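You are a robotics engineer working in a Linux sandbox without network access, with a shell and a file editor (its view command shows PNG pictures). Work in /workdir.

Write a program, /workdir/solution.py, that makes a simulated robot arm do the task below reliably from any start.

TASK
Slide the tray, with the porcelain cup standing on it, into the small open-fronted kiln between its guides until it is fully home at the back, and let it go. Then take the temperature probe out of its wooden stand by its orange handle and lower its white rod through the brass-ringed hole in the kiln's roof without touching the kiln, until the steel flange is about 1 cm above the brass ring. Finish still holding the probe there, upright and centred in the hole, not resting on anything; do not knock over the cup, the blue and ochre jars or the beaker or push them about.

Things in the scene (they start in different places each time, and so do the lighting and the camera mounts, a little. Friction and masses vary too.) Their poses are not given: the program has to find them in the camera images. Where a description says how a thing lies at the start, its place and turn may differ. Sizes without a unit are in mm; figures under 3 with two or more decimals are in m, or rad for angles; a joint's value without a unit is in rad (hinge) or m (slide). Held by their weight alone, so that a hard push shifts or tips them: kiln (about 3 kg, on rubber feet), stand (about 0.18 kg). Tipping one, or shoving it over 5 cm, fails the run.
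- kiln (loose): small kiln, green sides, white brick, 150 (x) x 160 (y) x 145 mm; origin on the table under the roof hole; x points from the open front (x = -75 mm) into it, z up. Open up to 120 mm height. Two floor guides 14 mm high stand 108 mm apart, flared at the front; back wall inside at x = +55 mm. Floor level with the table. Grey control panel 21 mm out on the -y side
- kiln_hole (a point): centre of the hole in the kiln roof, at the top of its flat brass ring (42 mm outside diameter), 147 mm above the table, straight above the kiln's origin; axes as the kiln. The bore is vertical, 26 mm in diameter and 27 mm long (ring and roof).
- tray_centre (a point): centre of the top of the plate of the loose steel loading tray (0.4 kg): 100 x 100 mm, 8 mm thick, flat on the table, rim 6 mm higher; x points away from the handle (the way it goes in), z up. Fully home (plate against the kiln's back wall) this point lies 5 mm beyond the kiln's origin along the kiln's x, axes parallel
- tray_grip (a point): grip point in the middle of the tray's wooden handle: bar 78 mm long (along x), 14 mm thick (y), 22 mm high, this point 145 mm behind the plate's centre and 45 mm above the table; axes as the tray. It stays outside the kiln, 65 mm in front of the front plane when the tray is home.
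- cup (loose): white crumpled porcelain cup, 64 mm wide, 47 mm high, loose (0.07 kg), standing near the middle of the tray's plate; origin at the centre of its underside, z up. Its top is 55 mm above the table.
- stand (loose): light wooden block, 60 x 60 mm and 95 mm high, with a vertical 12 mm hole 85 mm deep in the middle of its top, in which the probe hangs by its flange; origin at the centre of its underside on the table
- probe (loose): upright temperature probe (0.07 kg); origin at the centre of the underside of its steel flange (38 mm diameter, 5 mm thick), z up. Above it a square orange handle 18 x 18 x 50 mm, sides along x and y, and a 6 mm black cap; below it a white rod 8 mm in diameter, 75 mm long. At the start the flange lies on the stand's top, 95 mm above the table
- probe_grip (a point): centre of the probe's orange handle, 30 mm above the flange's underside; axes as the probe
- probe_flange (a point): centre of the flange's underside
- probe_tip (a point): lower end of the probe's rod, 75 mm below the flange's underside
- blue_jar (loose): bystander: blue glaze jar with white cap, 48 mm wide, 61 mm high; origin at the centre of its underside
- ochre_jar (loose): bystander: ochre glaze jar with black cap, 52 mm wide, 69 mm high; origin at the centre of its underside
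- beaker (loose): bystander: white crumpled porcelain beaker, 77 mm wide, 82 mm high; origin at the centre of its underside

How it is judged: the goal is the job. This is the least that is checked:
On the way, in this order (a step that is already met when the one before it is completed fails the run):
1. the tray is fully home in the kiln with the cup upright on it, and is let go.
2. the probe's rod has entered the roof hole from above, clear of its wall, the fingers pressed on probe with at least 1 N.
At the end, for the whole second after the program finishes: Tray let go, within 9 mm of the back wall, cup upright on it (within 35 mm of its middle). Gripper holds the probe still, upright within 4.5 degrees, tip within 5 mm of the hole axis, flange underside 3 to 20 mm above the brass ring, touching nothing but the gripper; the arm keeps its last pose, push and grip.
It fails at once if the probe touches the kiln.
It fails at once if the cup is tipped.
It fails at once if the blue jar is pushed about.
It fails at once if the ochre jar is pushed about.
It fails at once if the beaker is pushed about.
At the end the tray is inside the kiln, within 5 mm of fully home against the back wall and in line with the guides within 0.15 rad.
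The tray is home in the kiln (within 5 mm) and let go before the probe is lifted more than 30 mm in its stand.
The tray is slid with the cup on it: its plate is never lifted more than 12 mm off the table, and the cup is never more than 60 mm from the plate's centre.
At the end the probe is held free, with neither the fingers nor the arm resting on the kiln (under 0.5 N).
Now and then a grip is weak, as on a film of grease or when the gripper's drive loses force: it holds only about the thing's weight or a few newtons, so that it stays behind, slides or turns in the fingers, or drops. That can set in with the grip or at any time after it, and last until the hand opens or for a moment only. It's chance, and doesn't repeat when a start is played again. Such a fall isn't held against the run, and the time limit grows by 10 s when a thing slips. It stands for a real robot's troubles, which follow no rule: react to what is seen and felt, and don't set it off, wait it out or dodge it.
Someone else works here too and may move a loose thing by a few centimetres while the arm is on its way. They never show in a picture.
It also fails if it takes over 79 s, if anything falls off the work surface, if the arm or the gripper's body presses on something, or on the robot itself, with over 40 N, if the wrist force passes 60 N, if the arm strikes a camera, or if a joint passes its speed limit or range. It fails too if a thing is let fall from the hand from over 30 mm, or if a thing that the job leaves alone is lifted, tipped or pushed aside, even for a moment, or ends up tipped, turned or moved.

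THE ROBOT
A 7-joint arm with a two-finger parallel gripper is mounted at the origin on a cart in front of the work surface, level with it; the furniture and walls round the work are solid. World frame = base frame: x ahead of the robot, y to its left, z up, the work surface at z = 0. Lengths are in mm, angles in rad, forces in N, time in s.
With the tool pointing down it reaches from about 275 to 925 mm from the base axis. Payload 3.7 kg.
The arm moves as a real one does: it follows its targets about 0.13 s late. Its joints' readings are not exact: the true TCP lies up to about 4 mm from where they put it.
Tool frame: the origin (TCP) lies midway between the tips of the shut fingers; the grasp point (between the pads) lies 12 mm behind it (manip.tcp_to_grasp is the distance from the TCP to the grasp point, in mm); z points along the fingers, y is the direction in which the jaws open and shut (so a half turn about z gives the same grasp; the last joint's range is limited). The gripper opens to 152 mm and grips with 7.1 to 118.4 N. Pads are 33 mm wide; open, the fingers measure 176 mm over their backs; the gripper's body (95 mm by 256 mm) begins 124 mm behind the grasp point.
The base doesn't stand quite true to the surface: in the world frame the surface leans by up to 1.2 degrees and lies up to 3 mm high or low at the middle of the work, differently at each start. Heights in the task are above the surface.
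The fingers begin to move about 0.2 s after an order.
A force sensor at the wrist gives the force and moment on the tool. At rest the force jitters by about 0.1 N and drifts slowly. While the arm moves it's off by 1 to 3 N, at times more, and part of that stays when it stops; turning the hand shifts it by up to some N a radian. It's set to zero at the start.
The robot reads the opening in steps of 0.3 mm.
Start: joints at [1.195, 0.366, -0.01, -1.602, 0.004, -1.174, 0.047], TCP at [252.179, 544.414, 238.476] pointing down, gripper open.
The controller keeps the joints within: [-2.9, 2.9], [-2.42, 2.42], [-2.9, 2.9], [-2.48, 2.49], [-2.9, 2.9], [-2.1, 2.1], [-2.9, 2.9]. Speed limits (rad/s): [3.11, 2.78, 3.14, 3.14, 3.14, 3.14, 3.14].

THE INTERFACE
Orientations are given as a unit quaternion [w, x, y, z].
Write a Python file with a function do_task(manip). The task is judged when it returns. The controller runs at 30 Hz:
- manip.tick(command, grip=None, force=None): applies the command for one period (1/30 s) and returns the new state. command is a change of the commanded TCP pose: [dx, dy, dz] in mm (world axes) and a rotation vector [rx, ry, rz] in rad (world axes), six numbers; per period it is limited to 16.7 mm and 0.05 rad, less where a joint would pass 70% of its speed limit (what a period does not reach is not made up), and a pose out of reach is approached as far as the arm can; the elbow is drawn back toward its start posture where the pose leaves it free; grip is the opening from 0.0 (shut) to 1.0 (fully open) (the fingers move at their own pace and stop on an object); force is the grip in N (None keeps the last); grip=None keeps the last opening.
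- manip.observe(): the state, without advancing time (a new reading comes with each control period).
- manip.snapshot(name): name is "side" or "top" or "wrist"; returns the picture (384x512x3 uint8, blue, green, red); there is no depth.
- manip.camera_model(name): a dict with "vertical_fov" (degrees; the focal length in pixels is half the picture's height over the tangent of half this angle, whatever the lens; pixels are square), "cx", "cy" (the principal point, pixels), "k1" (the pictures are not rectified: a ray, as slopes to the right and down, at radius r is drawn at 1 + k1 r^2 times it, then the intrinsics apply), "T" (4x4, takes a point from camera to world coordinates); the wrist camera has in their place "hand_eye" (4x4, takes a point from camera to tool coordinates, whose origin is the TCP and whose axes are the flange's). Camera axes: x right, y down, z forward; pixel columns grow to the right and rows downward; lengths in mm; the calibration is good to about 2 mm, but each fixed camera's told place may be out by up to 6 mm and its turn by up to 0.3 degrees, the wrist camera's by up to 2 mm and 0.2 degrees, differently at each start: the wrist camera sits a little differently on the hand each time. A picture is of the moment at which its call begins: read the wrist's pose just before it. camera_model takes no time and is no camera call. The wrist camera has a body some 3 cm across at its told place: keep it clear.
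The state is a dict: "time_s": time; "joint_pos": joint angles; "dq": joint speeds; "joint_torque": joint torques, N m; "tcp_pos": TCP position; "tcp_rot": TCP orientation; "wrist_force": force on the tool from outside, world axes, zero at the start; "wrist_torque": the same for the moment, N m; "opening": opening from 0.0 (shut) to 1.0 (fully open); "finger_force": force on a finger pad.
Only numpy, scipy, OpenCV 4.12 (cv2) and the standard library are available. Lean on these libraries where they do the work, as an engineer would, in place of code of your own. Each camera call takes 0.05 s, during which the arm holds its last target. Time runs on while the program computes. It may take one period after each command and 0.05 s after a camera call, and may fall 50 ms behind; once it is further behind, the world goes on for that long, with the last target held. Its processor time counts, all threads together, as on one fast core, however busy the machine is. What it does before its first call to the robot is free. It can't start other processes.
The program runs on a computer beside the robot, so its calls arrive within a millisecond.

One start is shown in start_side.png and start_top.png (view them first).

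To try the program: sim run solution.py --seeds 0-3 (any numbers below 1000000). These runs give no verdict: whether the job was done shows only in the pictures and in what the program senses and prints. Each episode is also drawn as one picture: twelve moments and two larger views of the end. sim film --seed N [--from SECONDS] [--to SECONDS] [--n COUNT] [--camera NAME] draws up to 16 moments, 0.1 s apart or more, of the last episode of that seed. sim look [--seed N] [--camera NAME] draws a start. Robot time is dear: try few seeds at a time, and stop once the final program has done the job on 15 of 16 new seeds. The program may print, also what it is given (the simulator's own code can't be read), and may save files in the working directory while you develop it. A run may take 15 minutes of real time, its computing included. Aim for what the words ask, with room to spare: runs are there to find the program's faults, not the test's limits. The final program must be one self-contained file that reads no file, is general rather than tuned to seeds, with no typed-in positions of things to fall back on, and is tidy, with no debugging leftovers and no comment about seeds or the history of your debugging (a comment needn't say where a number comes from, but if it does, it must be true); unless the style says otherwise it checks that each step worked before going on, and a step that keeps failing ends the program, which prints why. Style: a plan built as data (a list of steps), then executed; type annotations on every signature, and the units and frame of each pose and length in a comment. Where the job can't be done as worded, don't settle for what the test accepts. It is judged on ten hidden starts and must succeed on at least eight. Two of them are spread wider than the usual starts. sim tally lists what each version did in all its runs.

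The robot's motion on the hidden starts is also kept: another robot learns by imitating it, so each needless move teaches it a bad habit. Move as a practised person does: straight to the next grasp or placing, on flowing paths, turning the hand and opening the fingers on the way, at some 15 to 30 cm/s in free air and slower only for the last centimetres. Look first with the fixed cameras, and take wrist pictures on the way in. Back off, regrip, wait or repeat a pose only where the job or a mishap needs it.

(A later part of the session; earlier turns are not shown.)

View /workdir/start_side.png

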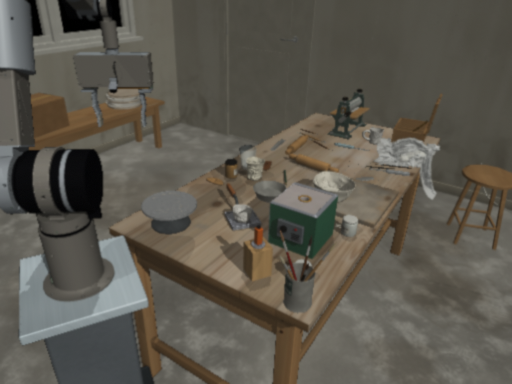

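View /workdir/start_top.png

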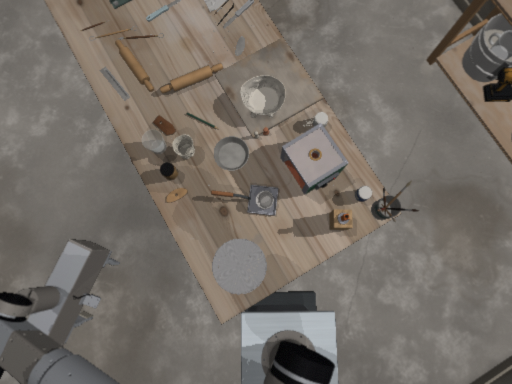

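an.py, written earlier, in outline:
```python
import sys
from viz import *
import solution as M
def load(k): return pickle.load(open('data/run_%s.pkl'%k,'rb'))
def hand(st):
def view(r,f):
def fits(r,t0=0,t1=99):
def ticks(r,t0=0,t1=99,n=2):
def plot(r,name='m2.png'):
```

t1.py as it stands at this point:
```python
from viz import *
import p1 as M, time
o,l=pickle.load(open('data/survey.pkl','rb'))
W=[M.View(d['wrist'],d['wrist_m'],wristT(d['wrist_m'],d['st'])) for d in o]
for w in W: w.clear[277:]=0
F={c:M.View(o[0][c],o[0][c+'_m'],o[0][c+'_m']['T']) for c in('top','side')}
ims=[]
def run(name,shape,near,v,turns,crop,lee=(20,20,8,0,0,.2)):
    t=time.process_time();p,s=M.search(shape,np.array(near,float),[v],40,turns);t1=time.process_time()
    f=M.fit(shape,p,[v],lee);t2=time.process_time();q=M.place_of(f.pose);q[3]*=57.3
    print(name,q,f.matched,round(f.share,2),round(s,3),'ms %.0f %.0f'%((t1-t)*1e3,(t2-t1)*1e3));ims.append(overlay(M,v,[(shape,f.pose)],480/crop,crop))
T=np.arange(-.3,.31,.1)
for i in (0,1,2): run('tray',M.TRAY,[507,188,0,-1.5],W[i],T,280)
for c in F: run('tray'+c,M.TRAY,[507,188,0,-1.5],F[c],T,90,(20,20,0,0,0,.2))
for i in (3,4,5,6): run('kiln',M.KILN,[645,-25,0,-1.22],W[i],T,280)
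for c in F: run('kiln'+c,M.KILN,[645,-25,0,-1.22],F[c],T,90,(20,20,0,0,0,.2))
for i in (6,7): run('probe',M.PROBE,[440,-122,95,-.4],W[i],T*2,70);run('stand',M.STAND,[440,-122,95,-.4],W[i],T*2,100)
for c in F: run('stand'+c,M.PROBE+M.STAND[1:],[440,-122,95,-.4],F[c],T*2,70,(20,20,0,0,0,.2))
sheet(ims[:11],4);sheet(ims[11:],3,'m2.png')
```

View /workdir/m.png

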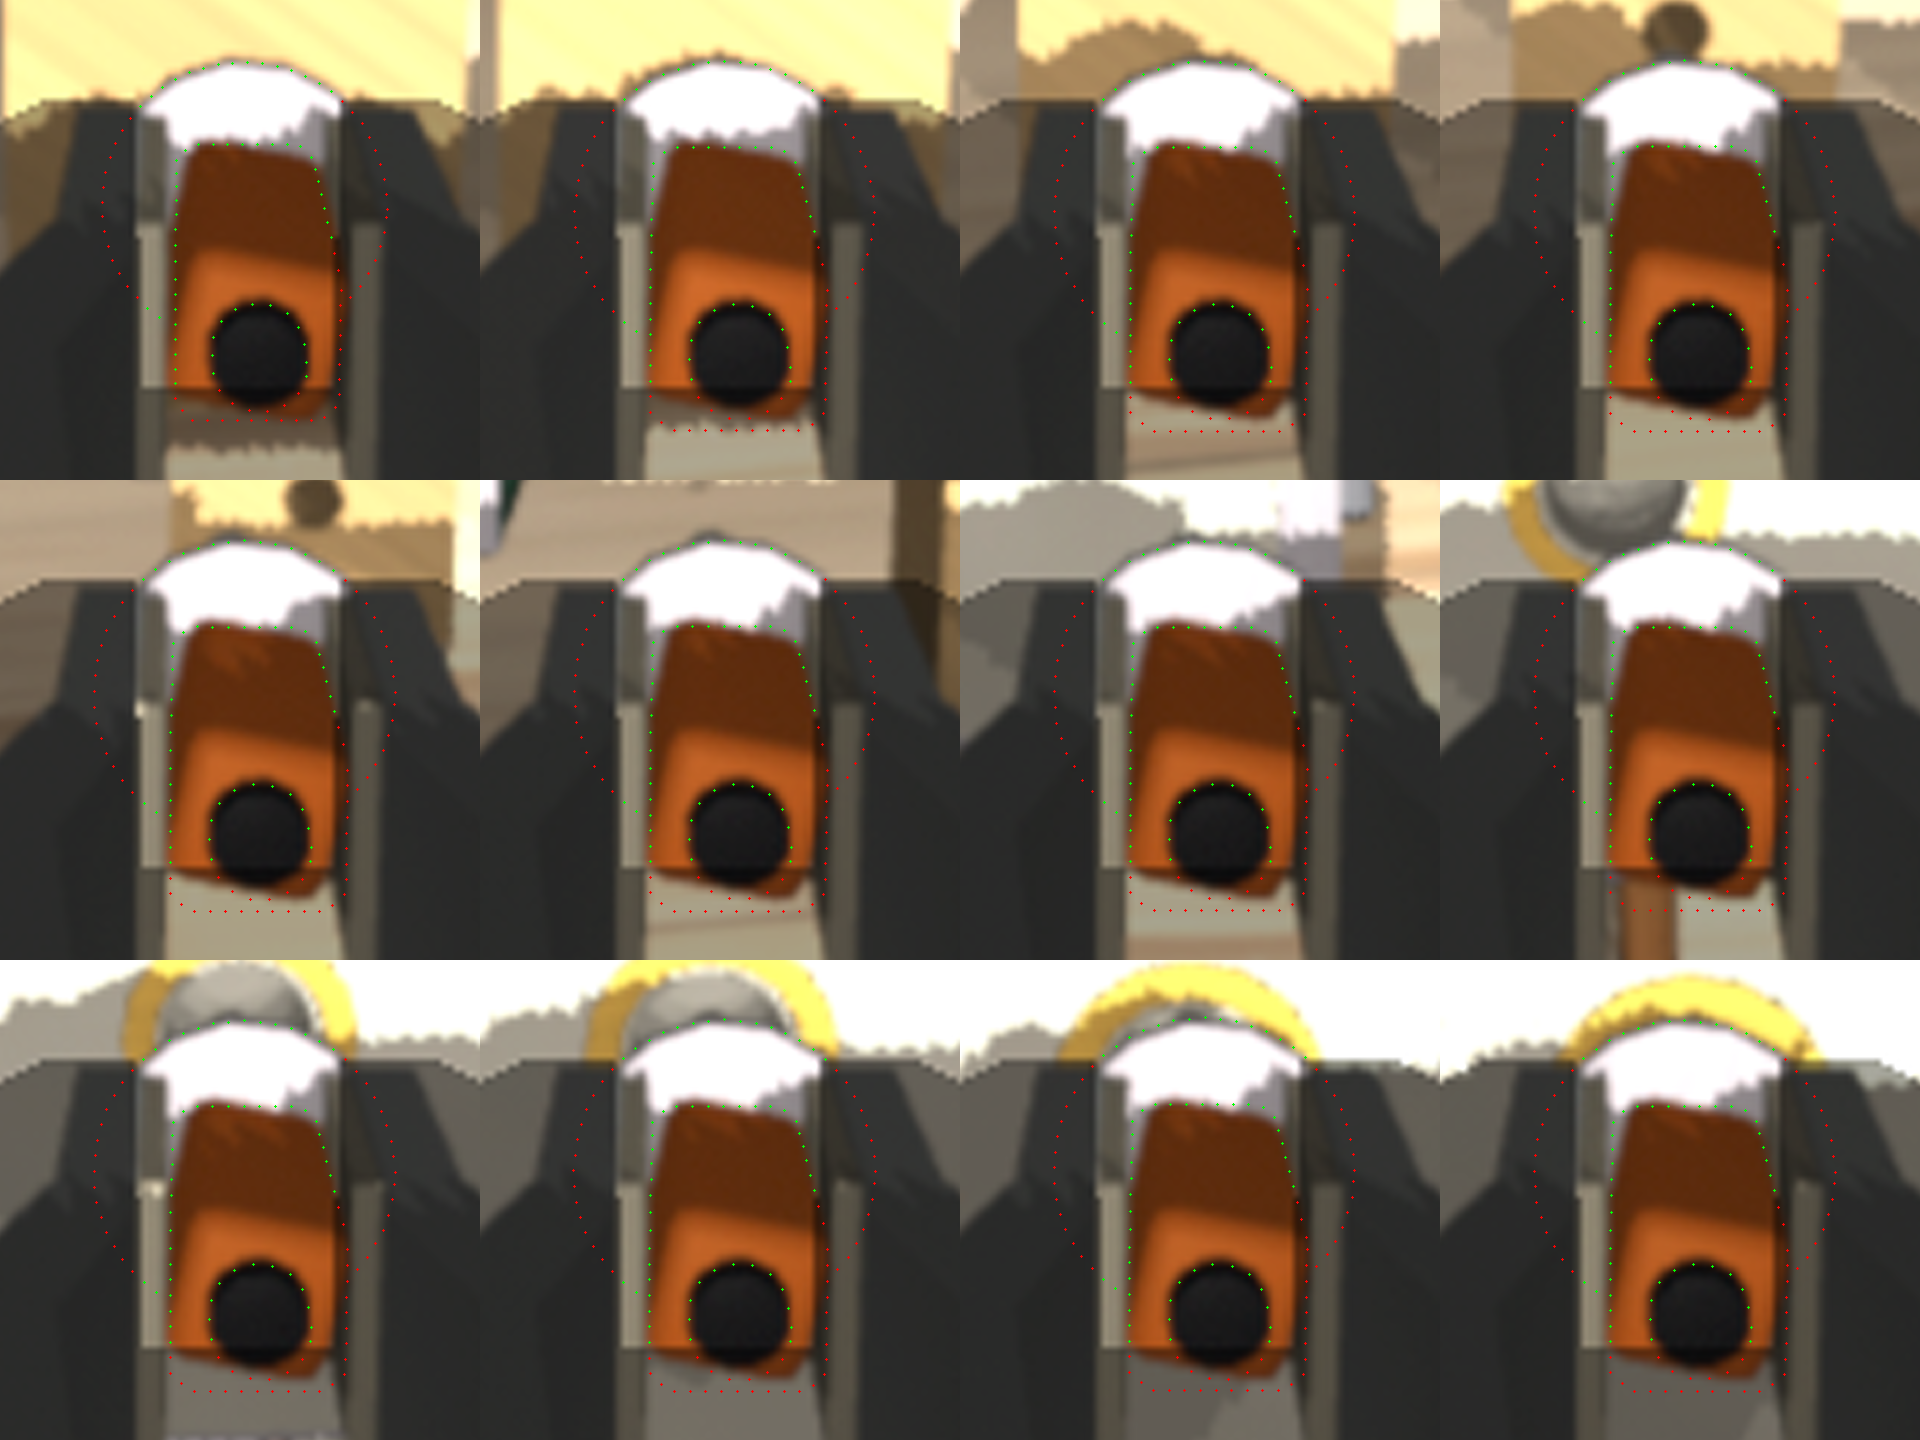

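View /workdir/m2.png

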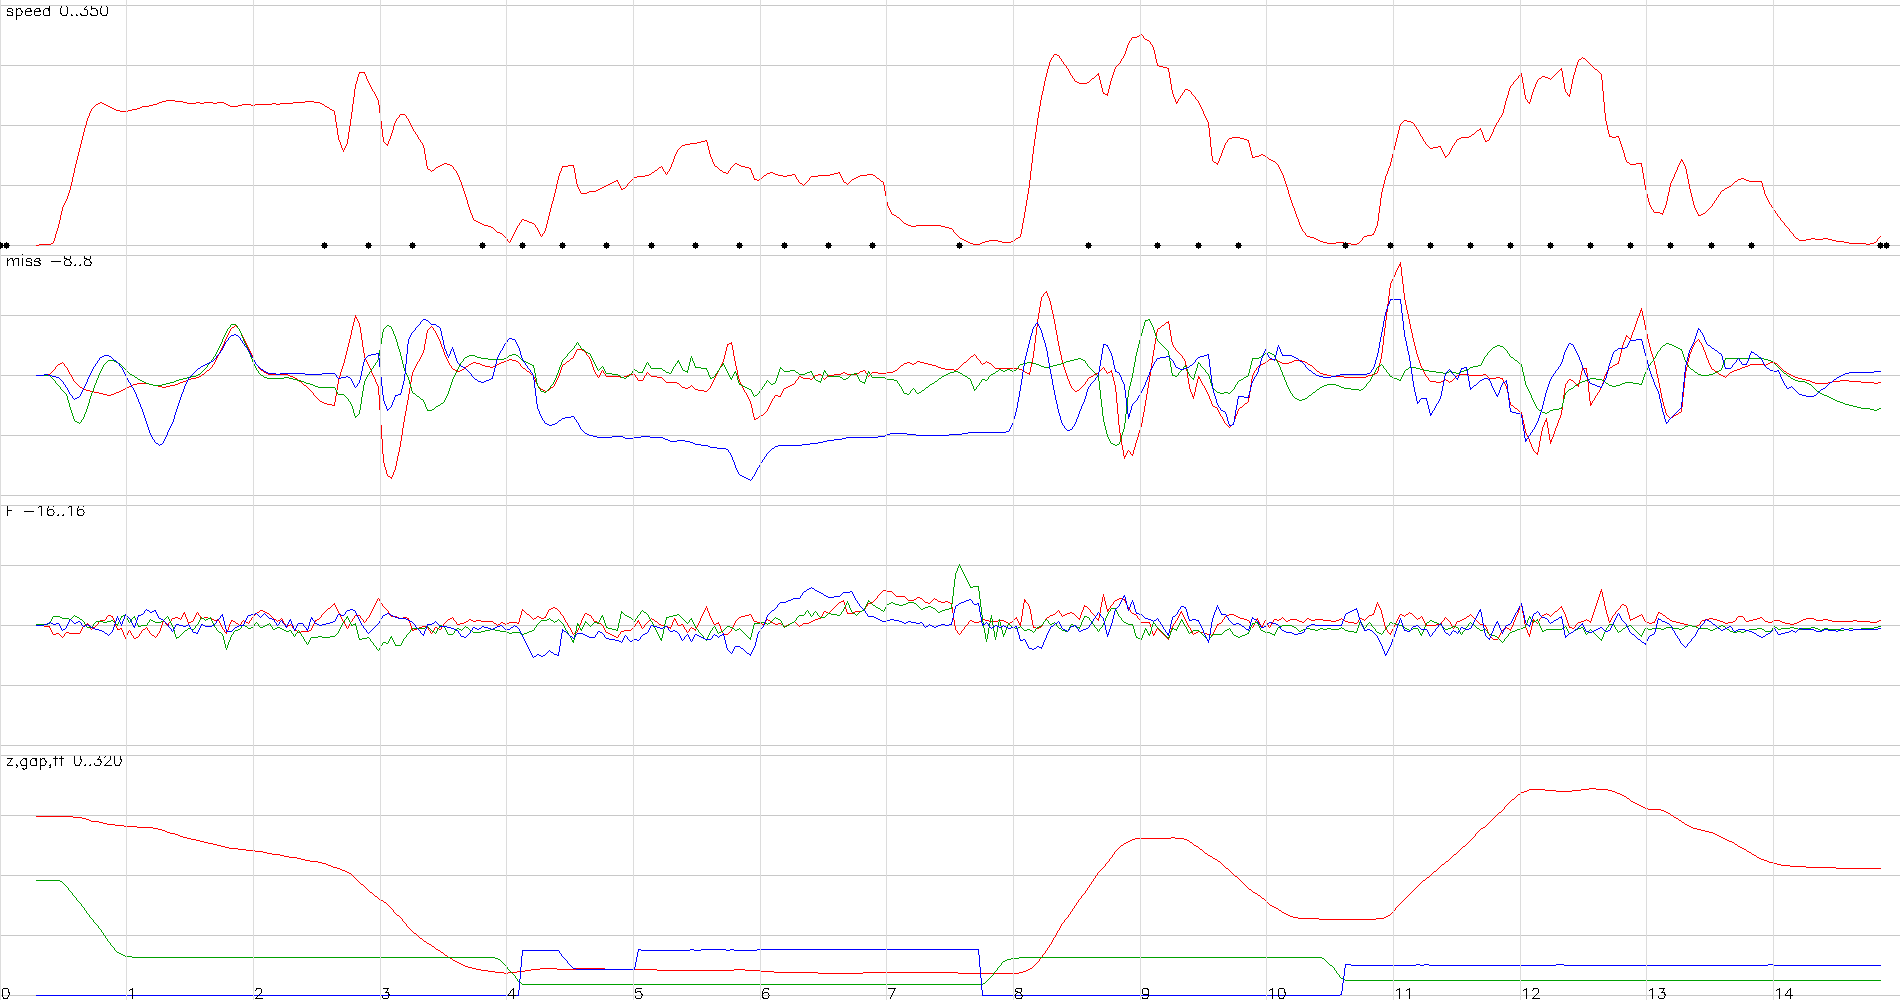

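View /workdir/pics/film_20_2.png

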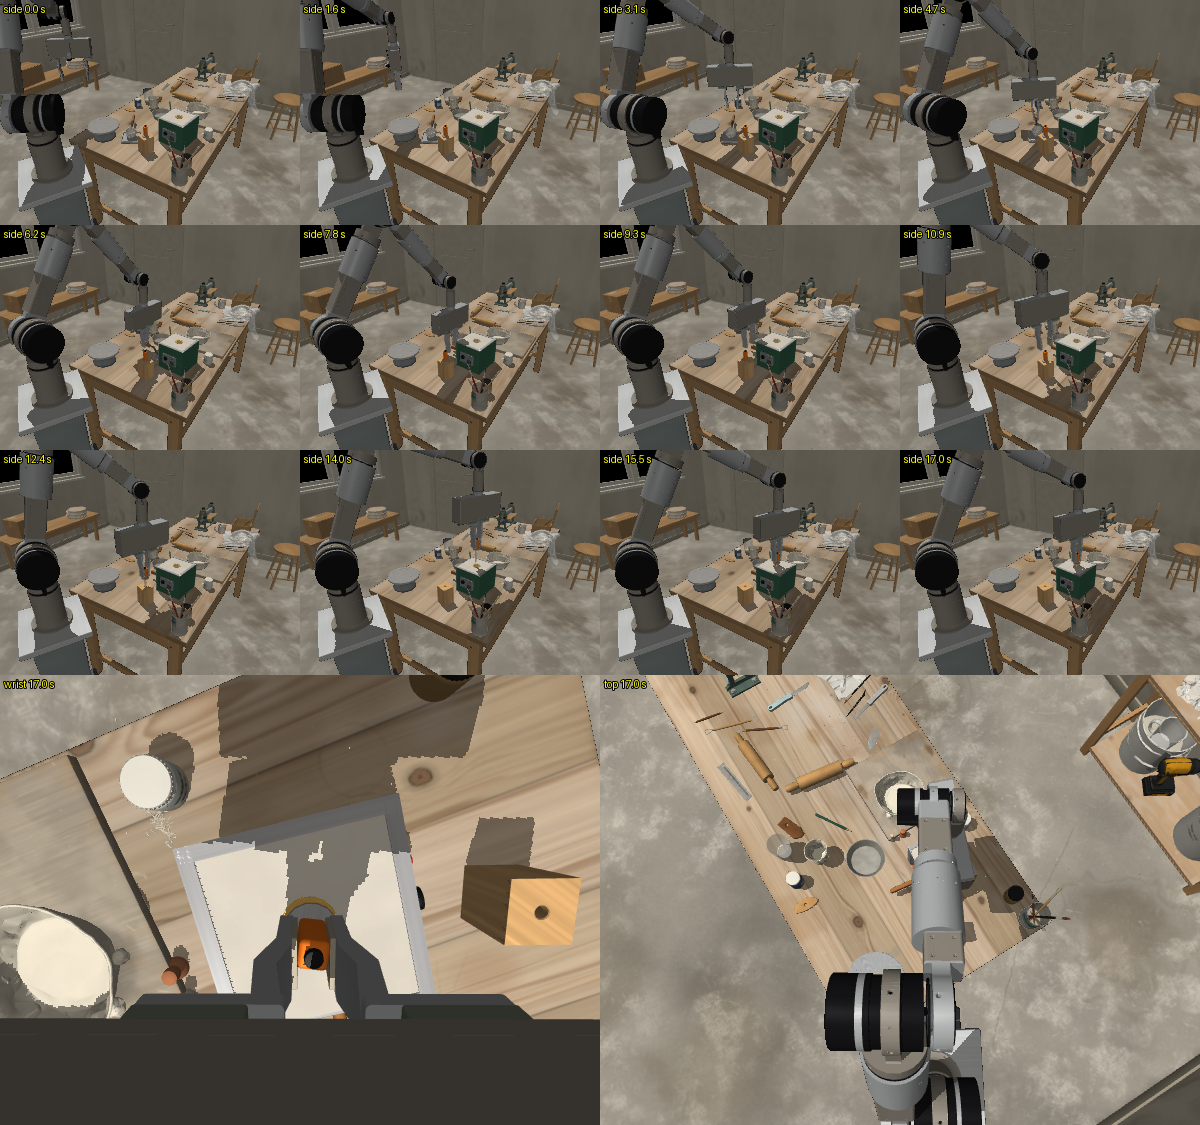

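```bash
cd /workdir; cat > t6.py <<'E'
from an import *
from scipy.optimize import least_squares
from scipy.signal import lfilter
keys=[344218,366734,316809,362143,320648,348301]
RS=[load(k) for k in keys]
off=np.array([[0,0,155],[0,30,210],[0,35,205],[-20,-30,190],[-20,25,195],[0,30,190],[-15,73,110],[0,0,300.]])
def fk(q,off,sg):
  ax=np.array([[0,0,1],[0,1,0],[0,0,1],[0,1,0],[0,0,1],[0,1,0],[0,0,1.]])*sg[:,None]
  Rm=np.tile(np.eye(3),(len(q),1,1));p=np.zeros((len(q),3));A=[];O=[]
  for j in range(7):
    p=p+Rm@off[j];A.append(Rm@ax[j]);O.append(p);Rm=Rm@R.from_rotvec(q[:,j:j+1]*ax[j]).as_matrix()
  return p+Rm@off[7],Rm,np.array(A),np.array(O)
o,l=pickle.load(open('data/survey.pkl','rb'))
al=l[::5]+sum([r['ticks'][::10] for r in RS],[])
Q=np.array([s['joint_pos'] for s in al]);P=np.array([s['tcp_pos'] for s in al]);Z=np.array([hand(s)[:3,2] for s in al])
sg=np.array([1,1,1,-1,1,-1,1.])
print(np.abs(fk(Q,off,sg)[1][:,:,2]-Z).max())
off0=np.array([[0,0,0],[0,0,360],[0,0,0],[0,0,420],[0,0,0],[0,0,400],[0,0,0],[0,0,300.]])
f=least_squares(lambda x:np.r_[(fk(Q,off0+x.reshape(8,3),sg)[0]-P).ravel(),x*.002],np.zeros(24));off=off0+f.x.reshape(8,3);print(off.round(1),np.std(f.fun))
X=[];Y=[];ser=[]
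for r in RS:
  T=r['ticks'];t=np.array([s['time_s'] for s in T]);H=[hand(s) for s in T];q=np.array([s['joint_pos'] for s in T]);dq=np.array([s['dq'] for s in T])
  c=M.pose_of([0,0,0,0]);c=hand(r['pics'][0]['st']);C=[]
  for s in T: c=M.moved(c,s['cmd']);C.append(c)
  cum=np.cumsum([s['cmd'] for s in T],0);tt=np.arange(t[0]-.1,t[-1],.002)
  k=np.ravel(np.c_[t-1/30+1e-6,t]);v=np.stack([np.r_[cum[:1]*0,cum[:-1]],cum],1).reshape(-1,6)
  u=np.stack([np.interp(tt-.075,k,v[:,i]) for i in range(6)],1);a=np.exp(-.002/.069);y=lfilter([1-a],[1,-a],u,axis=0)
  y=np.stack([np.interp(t,tt,y[:,i]) for i in range(6)],1)
  D=np.array([M.change_between(h,M.moved(c,yy-cc)) for h,c,yy,cc in zip(H,C,y,cum)])
  p,_,A,O=fk(q,off,sg);J=np.concatenate([np.cross(A,p-O),A*300],2).transpose(1,2,0);D[:,3:]*=300
  ddq=np.gradient(dq,t,axis=0);free=np.array([s['finger_force']<1 or s['opening']*152>16 for s in T])
  F=np.concatenate([J*np.tanh(dq/.01)[:,None],J*dq[:,None],J*ddq[:,None],J],2);X.append(F[free]);Y.append(D[free])
  ser.append((t,np.einsum('nij,nj->ni',np.linalg.pinv(J),D),dq,D))
  x,yy=X[-1].reshape(-1,28),Y[-1].ravel();w=np.linalg.lstsq(x,yy,rcond=None)[0];print((w*1000).reshape(4,7).round(1),yy.std(),(yy-x@w).std())
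t,e,dq,D=ser[4]
for i in range(len(t)):
  if 10<t[i]<11.6 or 12.6<t[i]<13.6: print('%.2f'%t[i],(e[i]*1000).round(0),dq[i].round(2),D[i,:3].round(1))
E
python3 t6.py
```

```text
7.771561172376096e-16
[[  0.   -0.  -28.3]
 [  0.   45.  331.7]
 [ -0.   45.   65.3]
 [  0.  -34.9 485.3]
 [ -0.  -34.9  18.6]
 [  0.  -25.2 418.6]
 [  0.  -25.2  55.1]
 [ -0.    0.  355.1]] 0.010600890184126441
[[  4.2   2.4   1.8   0.6   3.1   0.4   1.3]
 [-44.1 -10.5 -18.6 -19.8 -54.3 -24.5 -11.8]
 [  0.1   3.7   2.1   2.4   3.5   1.7  -0.8]
 [ -6.2  -0.4   5.8  -4.    0.1   3.2  -3.4]] 2.350884250327593 1.4915796690481105
[[  2.8   1.    2.2   2.4   2.7   3.   -0.8]
 [-13.5   2.5 -11.4  -9.2  -6.7 -20.  -21.8]
 [ -0.    2.5   1.8   1.4   1.3   1.5   0.2]
 [ -0.8  -0.    0.6  -0.2  -0.2  -0.1  -0.2]] 2.0737393616665636 1.0722528824486068
[[  1.9   2.4   1.7   2.5   3.5   2.6  -0.7]
 [ -1.4  -3.7 -10.8  -3.5 -11.1 -16.  -24.2]
 [  0.7   2.9   2.8   1.2   1.9   1.1   0.2]
 [ -2.4  -0.7   2.2  -0.5  -0.    0.2   0.4]] 2.0302263724698357 1.1582655657314693
[[  0.7   2.    0.9   2.4   4.8   2.6   2.7]
 [ -3.1  -2.2  -6.8  -6.5 -34.4 -17.5 -22.8]
 [  0.9   2.6   3.2   1.4   2.4   1.3  -0.5]
 [ -3.2  -0.6   2.1  -0.8   1.1   0.6  -2.5]] 1.8490344172626898 1.0857051553470918
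[[  2.1   1.7  -0.5   1.5   2.8   0.5  -0.3]
 [  0.7   1.1  -0.6  -9.5 -15.6 -16.7 -22.6]
 [  0.7   3.    3.6   1.8   2.5   1.    0.2]
 [  0.   -0.4  -0.2  -1.8   2.5   1.6  -1.6]] 2.00581749775576 1.1309554319942365
[[  3.2   5.1   2.1   2.6   2.5   1.   -0.2]
 [ -3.1 -13.4  -6.1  -5.3  -0.9 -13.1 -22.6]
 [  0.9   2.8   1.6   1.6   2.4   1.2  -0.1]
 [ -4.2  -2.    5.3  -2.8  -1.4   0.9   1.1]] 2.4084479420712137 1.5501898952222213
10.03 [-4.  3.  3. -1.  8. -2. -4.] [-0.02  0.16  0.04 -0.13  0.04  0.3  -0.08] [-1.6  2.3 -2.2]
10.06 [-4.  3.  2. -1.  8. -2. -4.] [-0.01  0.16  0.05 -0.12  0.04  0.28 -0.07] [-1.5  2.1 -2.1]
10.09 [-4.  2.  2. -1.  7. -2. -4.] [-0.02  0.15  0.05 -0.11  0.04  0.25 -0.07] [-1.5  1.6 -1.7]
10.12 [-4.  2.  2. -1.  6. -1. -4.] [-0.01  0.13  0.05 -0.09  0.03  0.2  -0.05] [-1.3  1.2 -1.5]
10.16 [-4.  1.  1. -1.  6. -1. -4.] [-0.01  0.11  0.04 -0.07  0.02  0.16 -0.04] [-1.   0.8 -1.2]
10.19 [-4.  1.  1. -1.  5. -0. -4.] [-0.01  0.08  0.03 -0.05  0.01  0.12 -0.04] [-0.8  0.5 -0.9]
10.22 [-4.  1.  1. -1.  5. -0. -4.] [-0.01  0.05  0.02 -0.04  0.    0.09 -0.03] [-0.6  0.3 -0.8]
10.26 [-4.  1.  1. -1.  4.  0. -4.] [-0.01  0.03  0.01 -0.03 -0.    0.08 -0.02] [-0.6  0.2 -0.7]
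10.29 [-3.  1.  1. -1.  4.  0. -4.] [-0.01  0.01  0.01 -0.02  0.    0.06 -0.02] [-0.6  0.1 -0.8]
10.32 [-3.  1.  1. -1.  3.  0. -4.] [-0.01  0.    0.   -0.01  0.    0.04 -0.01] [-0.6  0.  -0.9]
10.36 [-3.  1.  1. -1.  3.  1. -4.] [-0.01 -0.    0.   -0.01 -0.    0.03 -0.01] [-0.7 -0.1 -1. ]
10.39 [-3.  2.  1. -1.  2.  1. -4.] [-0.01 -0.    0.   -0.01  0.    0.02 -0.  ] [-0.7 -0.2 -1.1]
10.43 [-3.  2.  1. -1.  2.  1. -4.] [-0.    0.    0.   -0.01 -0.    0.02 -0.  ] [-0.7 -0.3 -1.1]
10.46 [-3.  2.  1. -1.  1.  1. -4.] [-0.   -0.    0.   -0.01 -0.    0.01 -0.  ] [-0.7 -0.4 -1.1]
10.49 [-2.  2.  1. -1.  1.  1. -4.] [-0.    0.    0.01 -0.01  0.    0.01 -0.  ] [-0.7 -0.5 -1.2]
10.53 [-2.  2.  0. -0.  0.  1. -4.] [ 0.    0.    0.   -0.    0.    0.01 -0.  ] [-0.7 -0.7 -1.2]
10.56 [-2.  2.  0. -0. -0.  1. -4.] [ 0.   -0.    0.01 -0.    0.    0.   -0.  ] [-0.7 -0.9 -1.2]
10.59 [-2.  2.  0. -0. -1.  1. -4.] [ 0.  0.  0. -0. -0.  0. -0.] [-0.8 -1.1 -1.2]
10.62 [-2.  3. -0. -0. -2.  1. -4.] [ 0. -0.  0.  0.  0. -0.  0.] [-0.8 -1.3 -1.2]
10.71 [-2.  3. -0. -0. -3.  1. -4.] [ 0.  0. -0. -0. -0.  0. -0.] [-0.9 -1.7 -1.2]
10.74 [-2.  3. -0. -0. -3.  0. -4.] [-0.    0.    0.    0.   -0.04  0.    0.  ] [-0.9 -1.6 -1.2]
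10.78 [-2.  3. -0.  0. -2.  0. -3.] [-0.   -0.    0.   -0.   -0.05 -0.    0.  ] [-0.8 -1.3 -1.2]
10.81 [-2.  2. -0.  0. -1. -1. -3.] [ 0.   -0.   -0.   -0.   -0.05  0.    0.  ] [-0.8 -1.  -0.8]
10.84 [-1.  0. -0.  1. -1. -3. -2.] [-0.   -0.   -0.    0.   -0.05 -0.02 -0.  ] [-0.7 -0.6  0.2]
10.88 [-1. -2. -0.  2. -0. -4. -1.] [-0.   -0.01  0.   -0.   -0.05 -0.13  0.07] [ 0.3 -0.5  1.6]
10.91 [-1. -5.  0.  4. -0. -2. -2.] [ 0.   -0.07 -0.    0.   -0.05 -0.25  0.07] [ 2.6 -0.9  3.3]
10.94 [-0. -6.  0.  5. -0.  0. -2.] [-0.   -0.13  0.    0.06 -0.05 -0.34  0.07] [ 5.2 -1.3  4.5]
10.97 [ 0. -7.  1.  6. -0.  3. -2.] [-0.   -0.2   0.    0.12 -0.05 -0.36  0.07] [ 6.7 -1.4  4.8]
11.06 [ 1. -6.  1.  5. -1.  3. -1.] [ 0.02 -0.27 -0.    0.17 -0.04 -0.27  0.05] [ 5.9 -0.7  4.1]
11.09 [ 1. -4.  1.  4. -0.  3. -1.] [ 0.03 -0.26  0.    0.17 -0.05 -0.3   0.06] [ 4.8 -0.4  3. ]
11.12 [ 1. -2.  1.  2. -0.  5. -1.] [ 0.03 -0.25  0.    0.17 -0.05 -0.33  0.05] [ 3.9 -0.5  1.3]
11.16 [ 1. -1.  1.  1. -0.  5. -1.] [ 0.03 -0.24 -0.    0.18 -0.05 -0.34  0.05] [ 3.4 -0.6  1. ]
11.19 [ 0. -1.  1.  1. -0.  5. -1.] [ 0.03 -0.22 -0.    0.18 -0.05 -0.34  0.06] [ 3.1 -0.6  0.7]
11.22 [ 0. -0.  1.  1. -0.  5. -1.] [ 0.02 -0.2  -0.    0.17 -0.04 -0.34  0.05] [ 3.  -0.6  0.5]
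11.26 [ 0.  0.  1.  1. -0.  5. -1.] [ 0.02 -0.18 -0.    0.17 -0.04 -0.34  0.05] [ 2.9 -0.5  0.3]
11.29 [ 0.  0.  1.  1. -0.  6. -1.] [ 0.02 -0.17  0.    0.17 -0.04 -0.35  0.05] [ 2.9 -0.5  0.3]
11.38 [ 1. -1.  1.  1. -0.  4. -1.] [ 0.01 -0.16  0.    0.17 -0.03 -0.3   0.04] [ 2.9 -0.4  1. ]
11.41 [ 1. -1.  1.  1. -0.  4. -1.] [ 0.01 -0.15  0.    0.16 -0.03 -0.32  0.04] [ 2.7 -0.3  0.8]
11.44 [ 1. -0.  1.  0. -0.  6. -1.] [ 0.01 -0.16  0.    0.19 -0.04 -0.37  0.04] [ 2.8 -0.4  0.1]
11.47 [ 1. -1.  1.  0. -0.  6. -1.] [ 0.01 -0.17 -0.    0.2  -0.03 -0.38  0.04] [ 3.  -0.4  0.4]
11.51 [ 1. -1.  1.  0. -0.  6. -1.] [ 0.   -0.17 -0.    0.2  -0.04 -0.38  0.03] [ 3.  -0.3  0.6]
11.54 [ 1. -1.  1.  0. -0.  6. -1.] [ 0.01 -0.18 -0.    0.21 -0.03 -0.37  0.03] [ 2.9 -0.2  0.6]
11.57 [ 1. -1.  1.  0.  0.  6. -1.] [ 0.   -0.17  0.    0.21 -0.03 -0.36  0.03] [2.9 0.  0.4]
12.64 [-4.  1. -2. -6.  2.  1. -3.] [-0.04  0.35  0.13  0.48 -0.04 -0.12  0.08] [-3.4 -2.  -3. ]
12.68 [-4.  0. -2. -5.  2. -0. -2.] [-0.03  0.3   0.11  0.4  -0.04 -0.13  0.08] [-3.4 -2.2 -2.1]
12.71 [-4. -1. -2. -5.  2. -0. -3.] [-0.03  0.28  0.09  0.36 -0.04 -0.11  0.08] [-3.7 -2.3 -1.5]
12.74 [-4.  0. -1. -3.  2. -1. -3.] [-0.02  0.27  0.09  0.32 -0.05 -0.05  0.07] [-2.9 -2.3 -1.5]
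12.78 [-4.  1. -1. -2.  2. -2. -2.] [-0.02  0.26  0.08  0.26 -0.04  0.01  0.07] [-2.5 -2.2 -1.4]
12.81 [-4.  1. -1. -1.  2. -2. -2.] [-0.02  0.24  0.07  0.18 -0.04  0.    0.06] [-1.9 -2.3 -1.2]
12.84 [-4.  1. -1.  0.  2. -0. -2.] [-0.02  0.22  0.06  0.1  -0.03 -0.    0.05] [-0.6 -2.5 -0.8]
12.88 [-4.  1. -1.  1.  1.  3. -2.] [-0.02  0.19  0.04  0.04 -0.02  0.06  0.04] [ 0.8 -2.7 -0.3]
12.96 [-3.  0. -0.  1.  1.  2. -2.] [-0.02  0.11  0.02  0.   -0.01  0.18  0.01] [ 0.5 -2.1 -0.1]
12.99 [-3.  0. -1. -1.  1.  2. -2.] [-0.01  0.07  0.01  0.   -0.01  0.13  0.01] [-0.3 -1.7 -0.7]
13.03 [-2.  0. -0. -2.  1.  1. -2.] [-0.01  0.04  0.01  0.   -0.01  0.1   0.01] [-1.  -1.2 -1.2]
13.06 [-2.  1. -0. -3.  2.  1. -2.] [-0.01  0.02  0.01  0.   -0.01  0.11  0.01] [-1.5 -0.8 -1.7]
13.09 [-2.  1. -0. -4.  2.  0. -2.] [-0.    0.01  0.01 -0.03 -0.01  0.14  0.01] [-2.5 -0.4 -2.5]
13.12 [-2.  2. -0. -5.  2. -1. -2.] [-0.    0.02  0.01 -0.08 -0.01  0.16  0.01] [-3.2 -0.  -3.2]
13.16 [-2.  2.  0. -4.  2. -2. -2.] [ 0.    0.03  0.01 -0.13 -0.    0.17  0.01] [-3.3  0.1 -3.4]
13.19 [-2.  2.  0. -4.  1. -2. -2.] [-0.    0.04  0.01 -0.17 -0.    0.17  0.01] [-3.1  0.2 -3.3]
13.28 [-1.  2.  1. -1.  1. -2. -2.] [ 0.    0.07  0.   -0.16 -0.    0.14  0.  ] [-1.7  0.2 -2.1]
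13.31 [-1.  1.  1. -1.  1. -1. -2.] [ 0.    0.07  0.01 -0.12  0.    0.09  0.  ] [-0.9  0.1 -1.4]
13.34 [-1.  1.  1. -0.  1. -0. -2.] [-0.    0.05  0.01 -0.08  0.    0.07  0.01] [-0.3 -0.  -0.6]
13.38 [-1.  0.  1.  0.  1. -1. -2.] [ 0.    0.04  0.01 -0.05 -0.    0.08  0.01] [-0.2 -0.1 -0.1]
13.41 [-1. -0.  1.  0.  1. -1. -2.] [ 0.    0.03  0.01 -0.05 -0.    0.11  0.01] [-0.4 -0.1  0.2]
13.44 [-1. -0.  0.  0.  0. -2. -2.] [-0.    0.02  0.01 -0.06  0.    0.14  0.01] [-0.7 -0.1  0.3]
13.47 [-1. -0.  0.  0.  0. -3. -2.] [-0.    0.02  0.01 -0.08 -0.    0.16  0.01] [-1.  -0.   0.2]
13.51 [-1.  0.  1.  0.  1. -3. -2.] [-0.    0.03  0.   -0.1  -0.03  0.17  0.01] [-1.1  0.3  0.1]
13.59 [-0.  0.  1.  1.  1. -3. -1.] [ 0.    0.05 -0.   -0.12  0.    0.14  0.  ] [-0.7  1.  -0.1]
```

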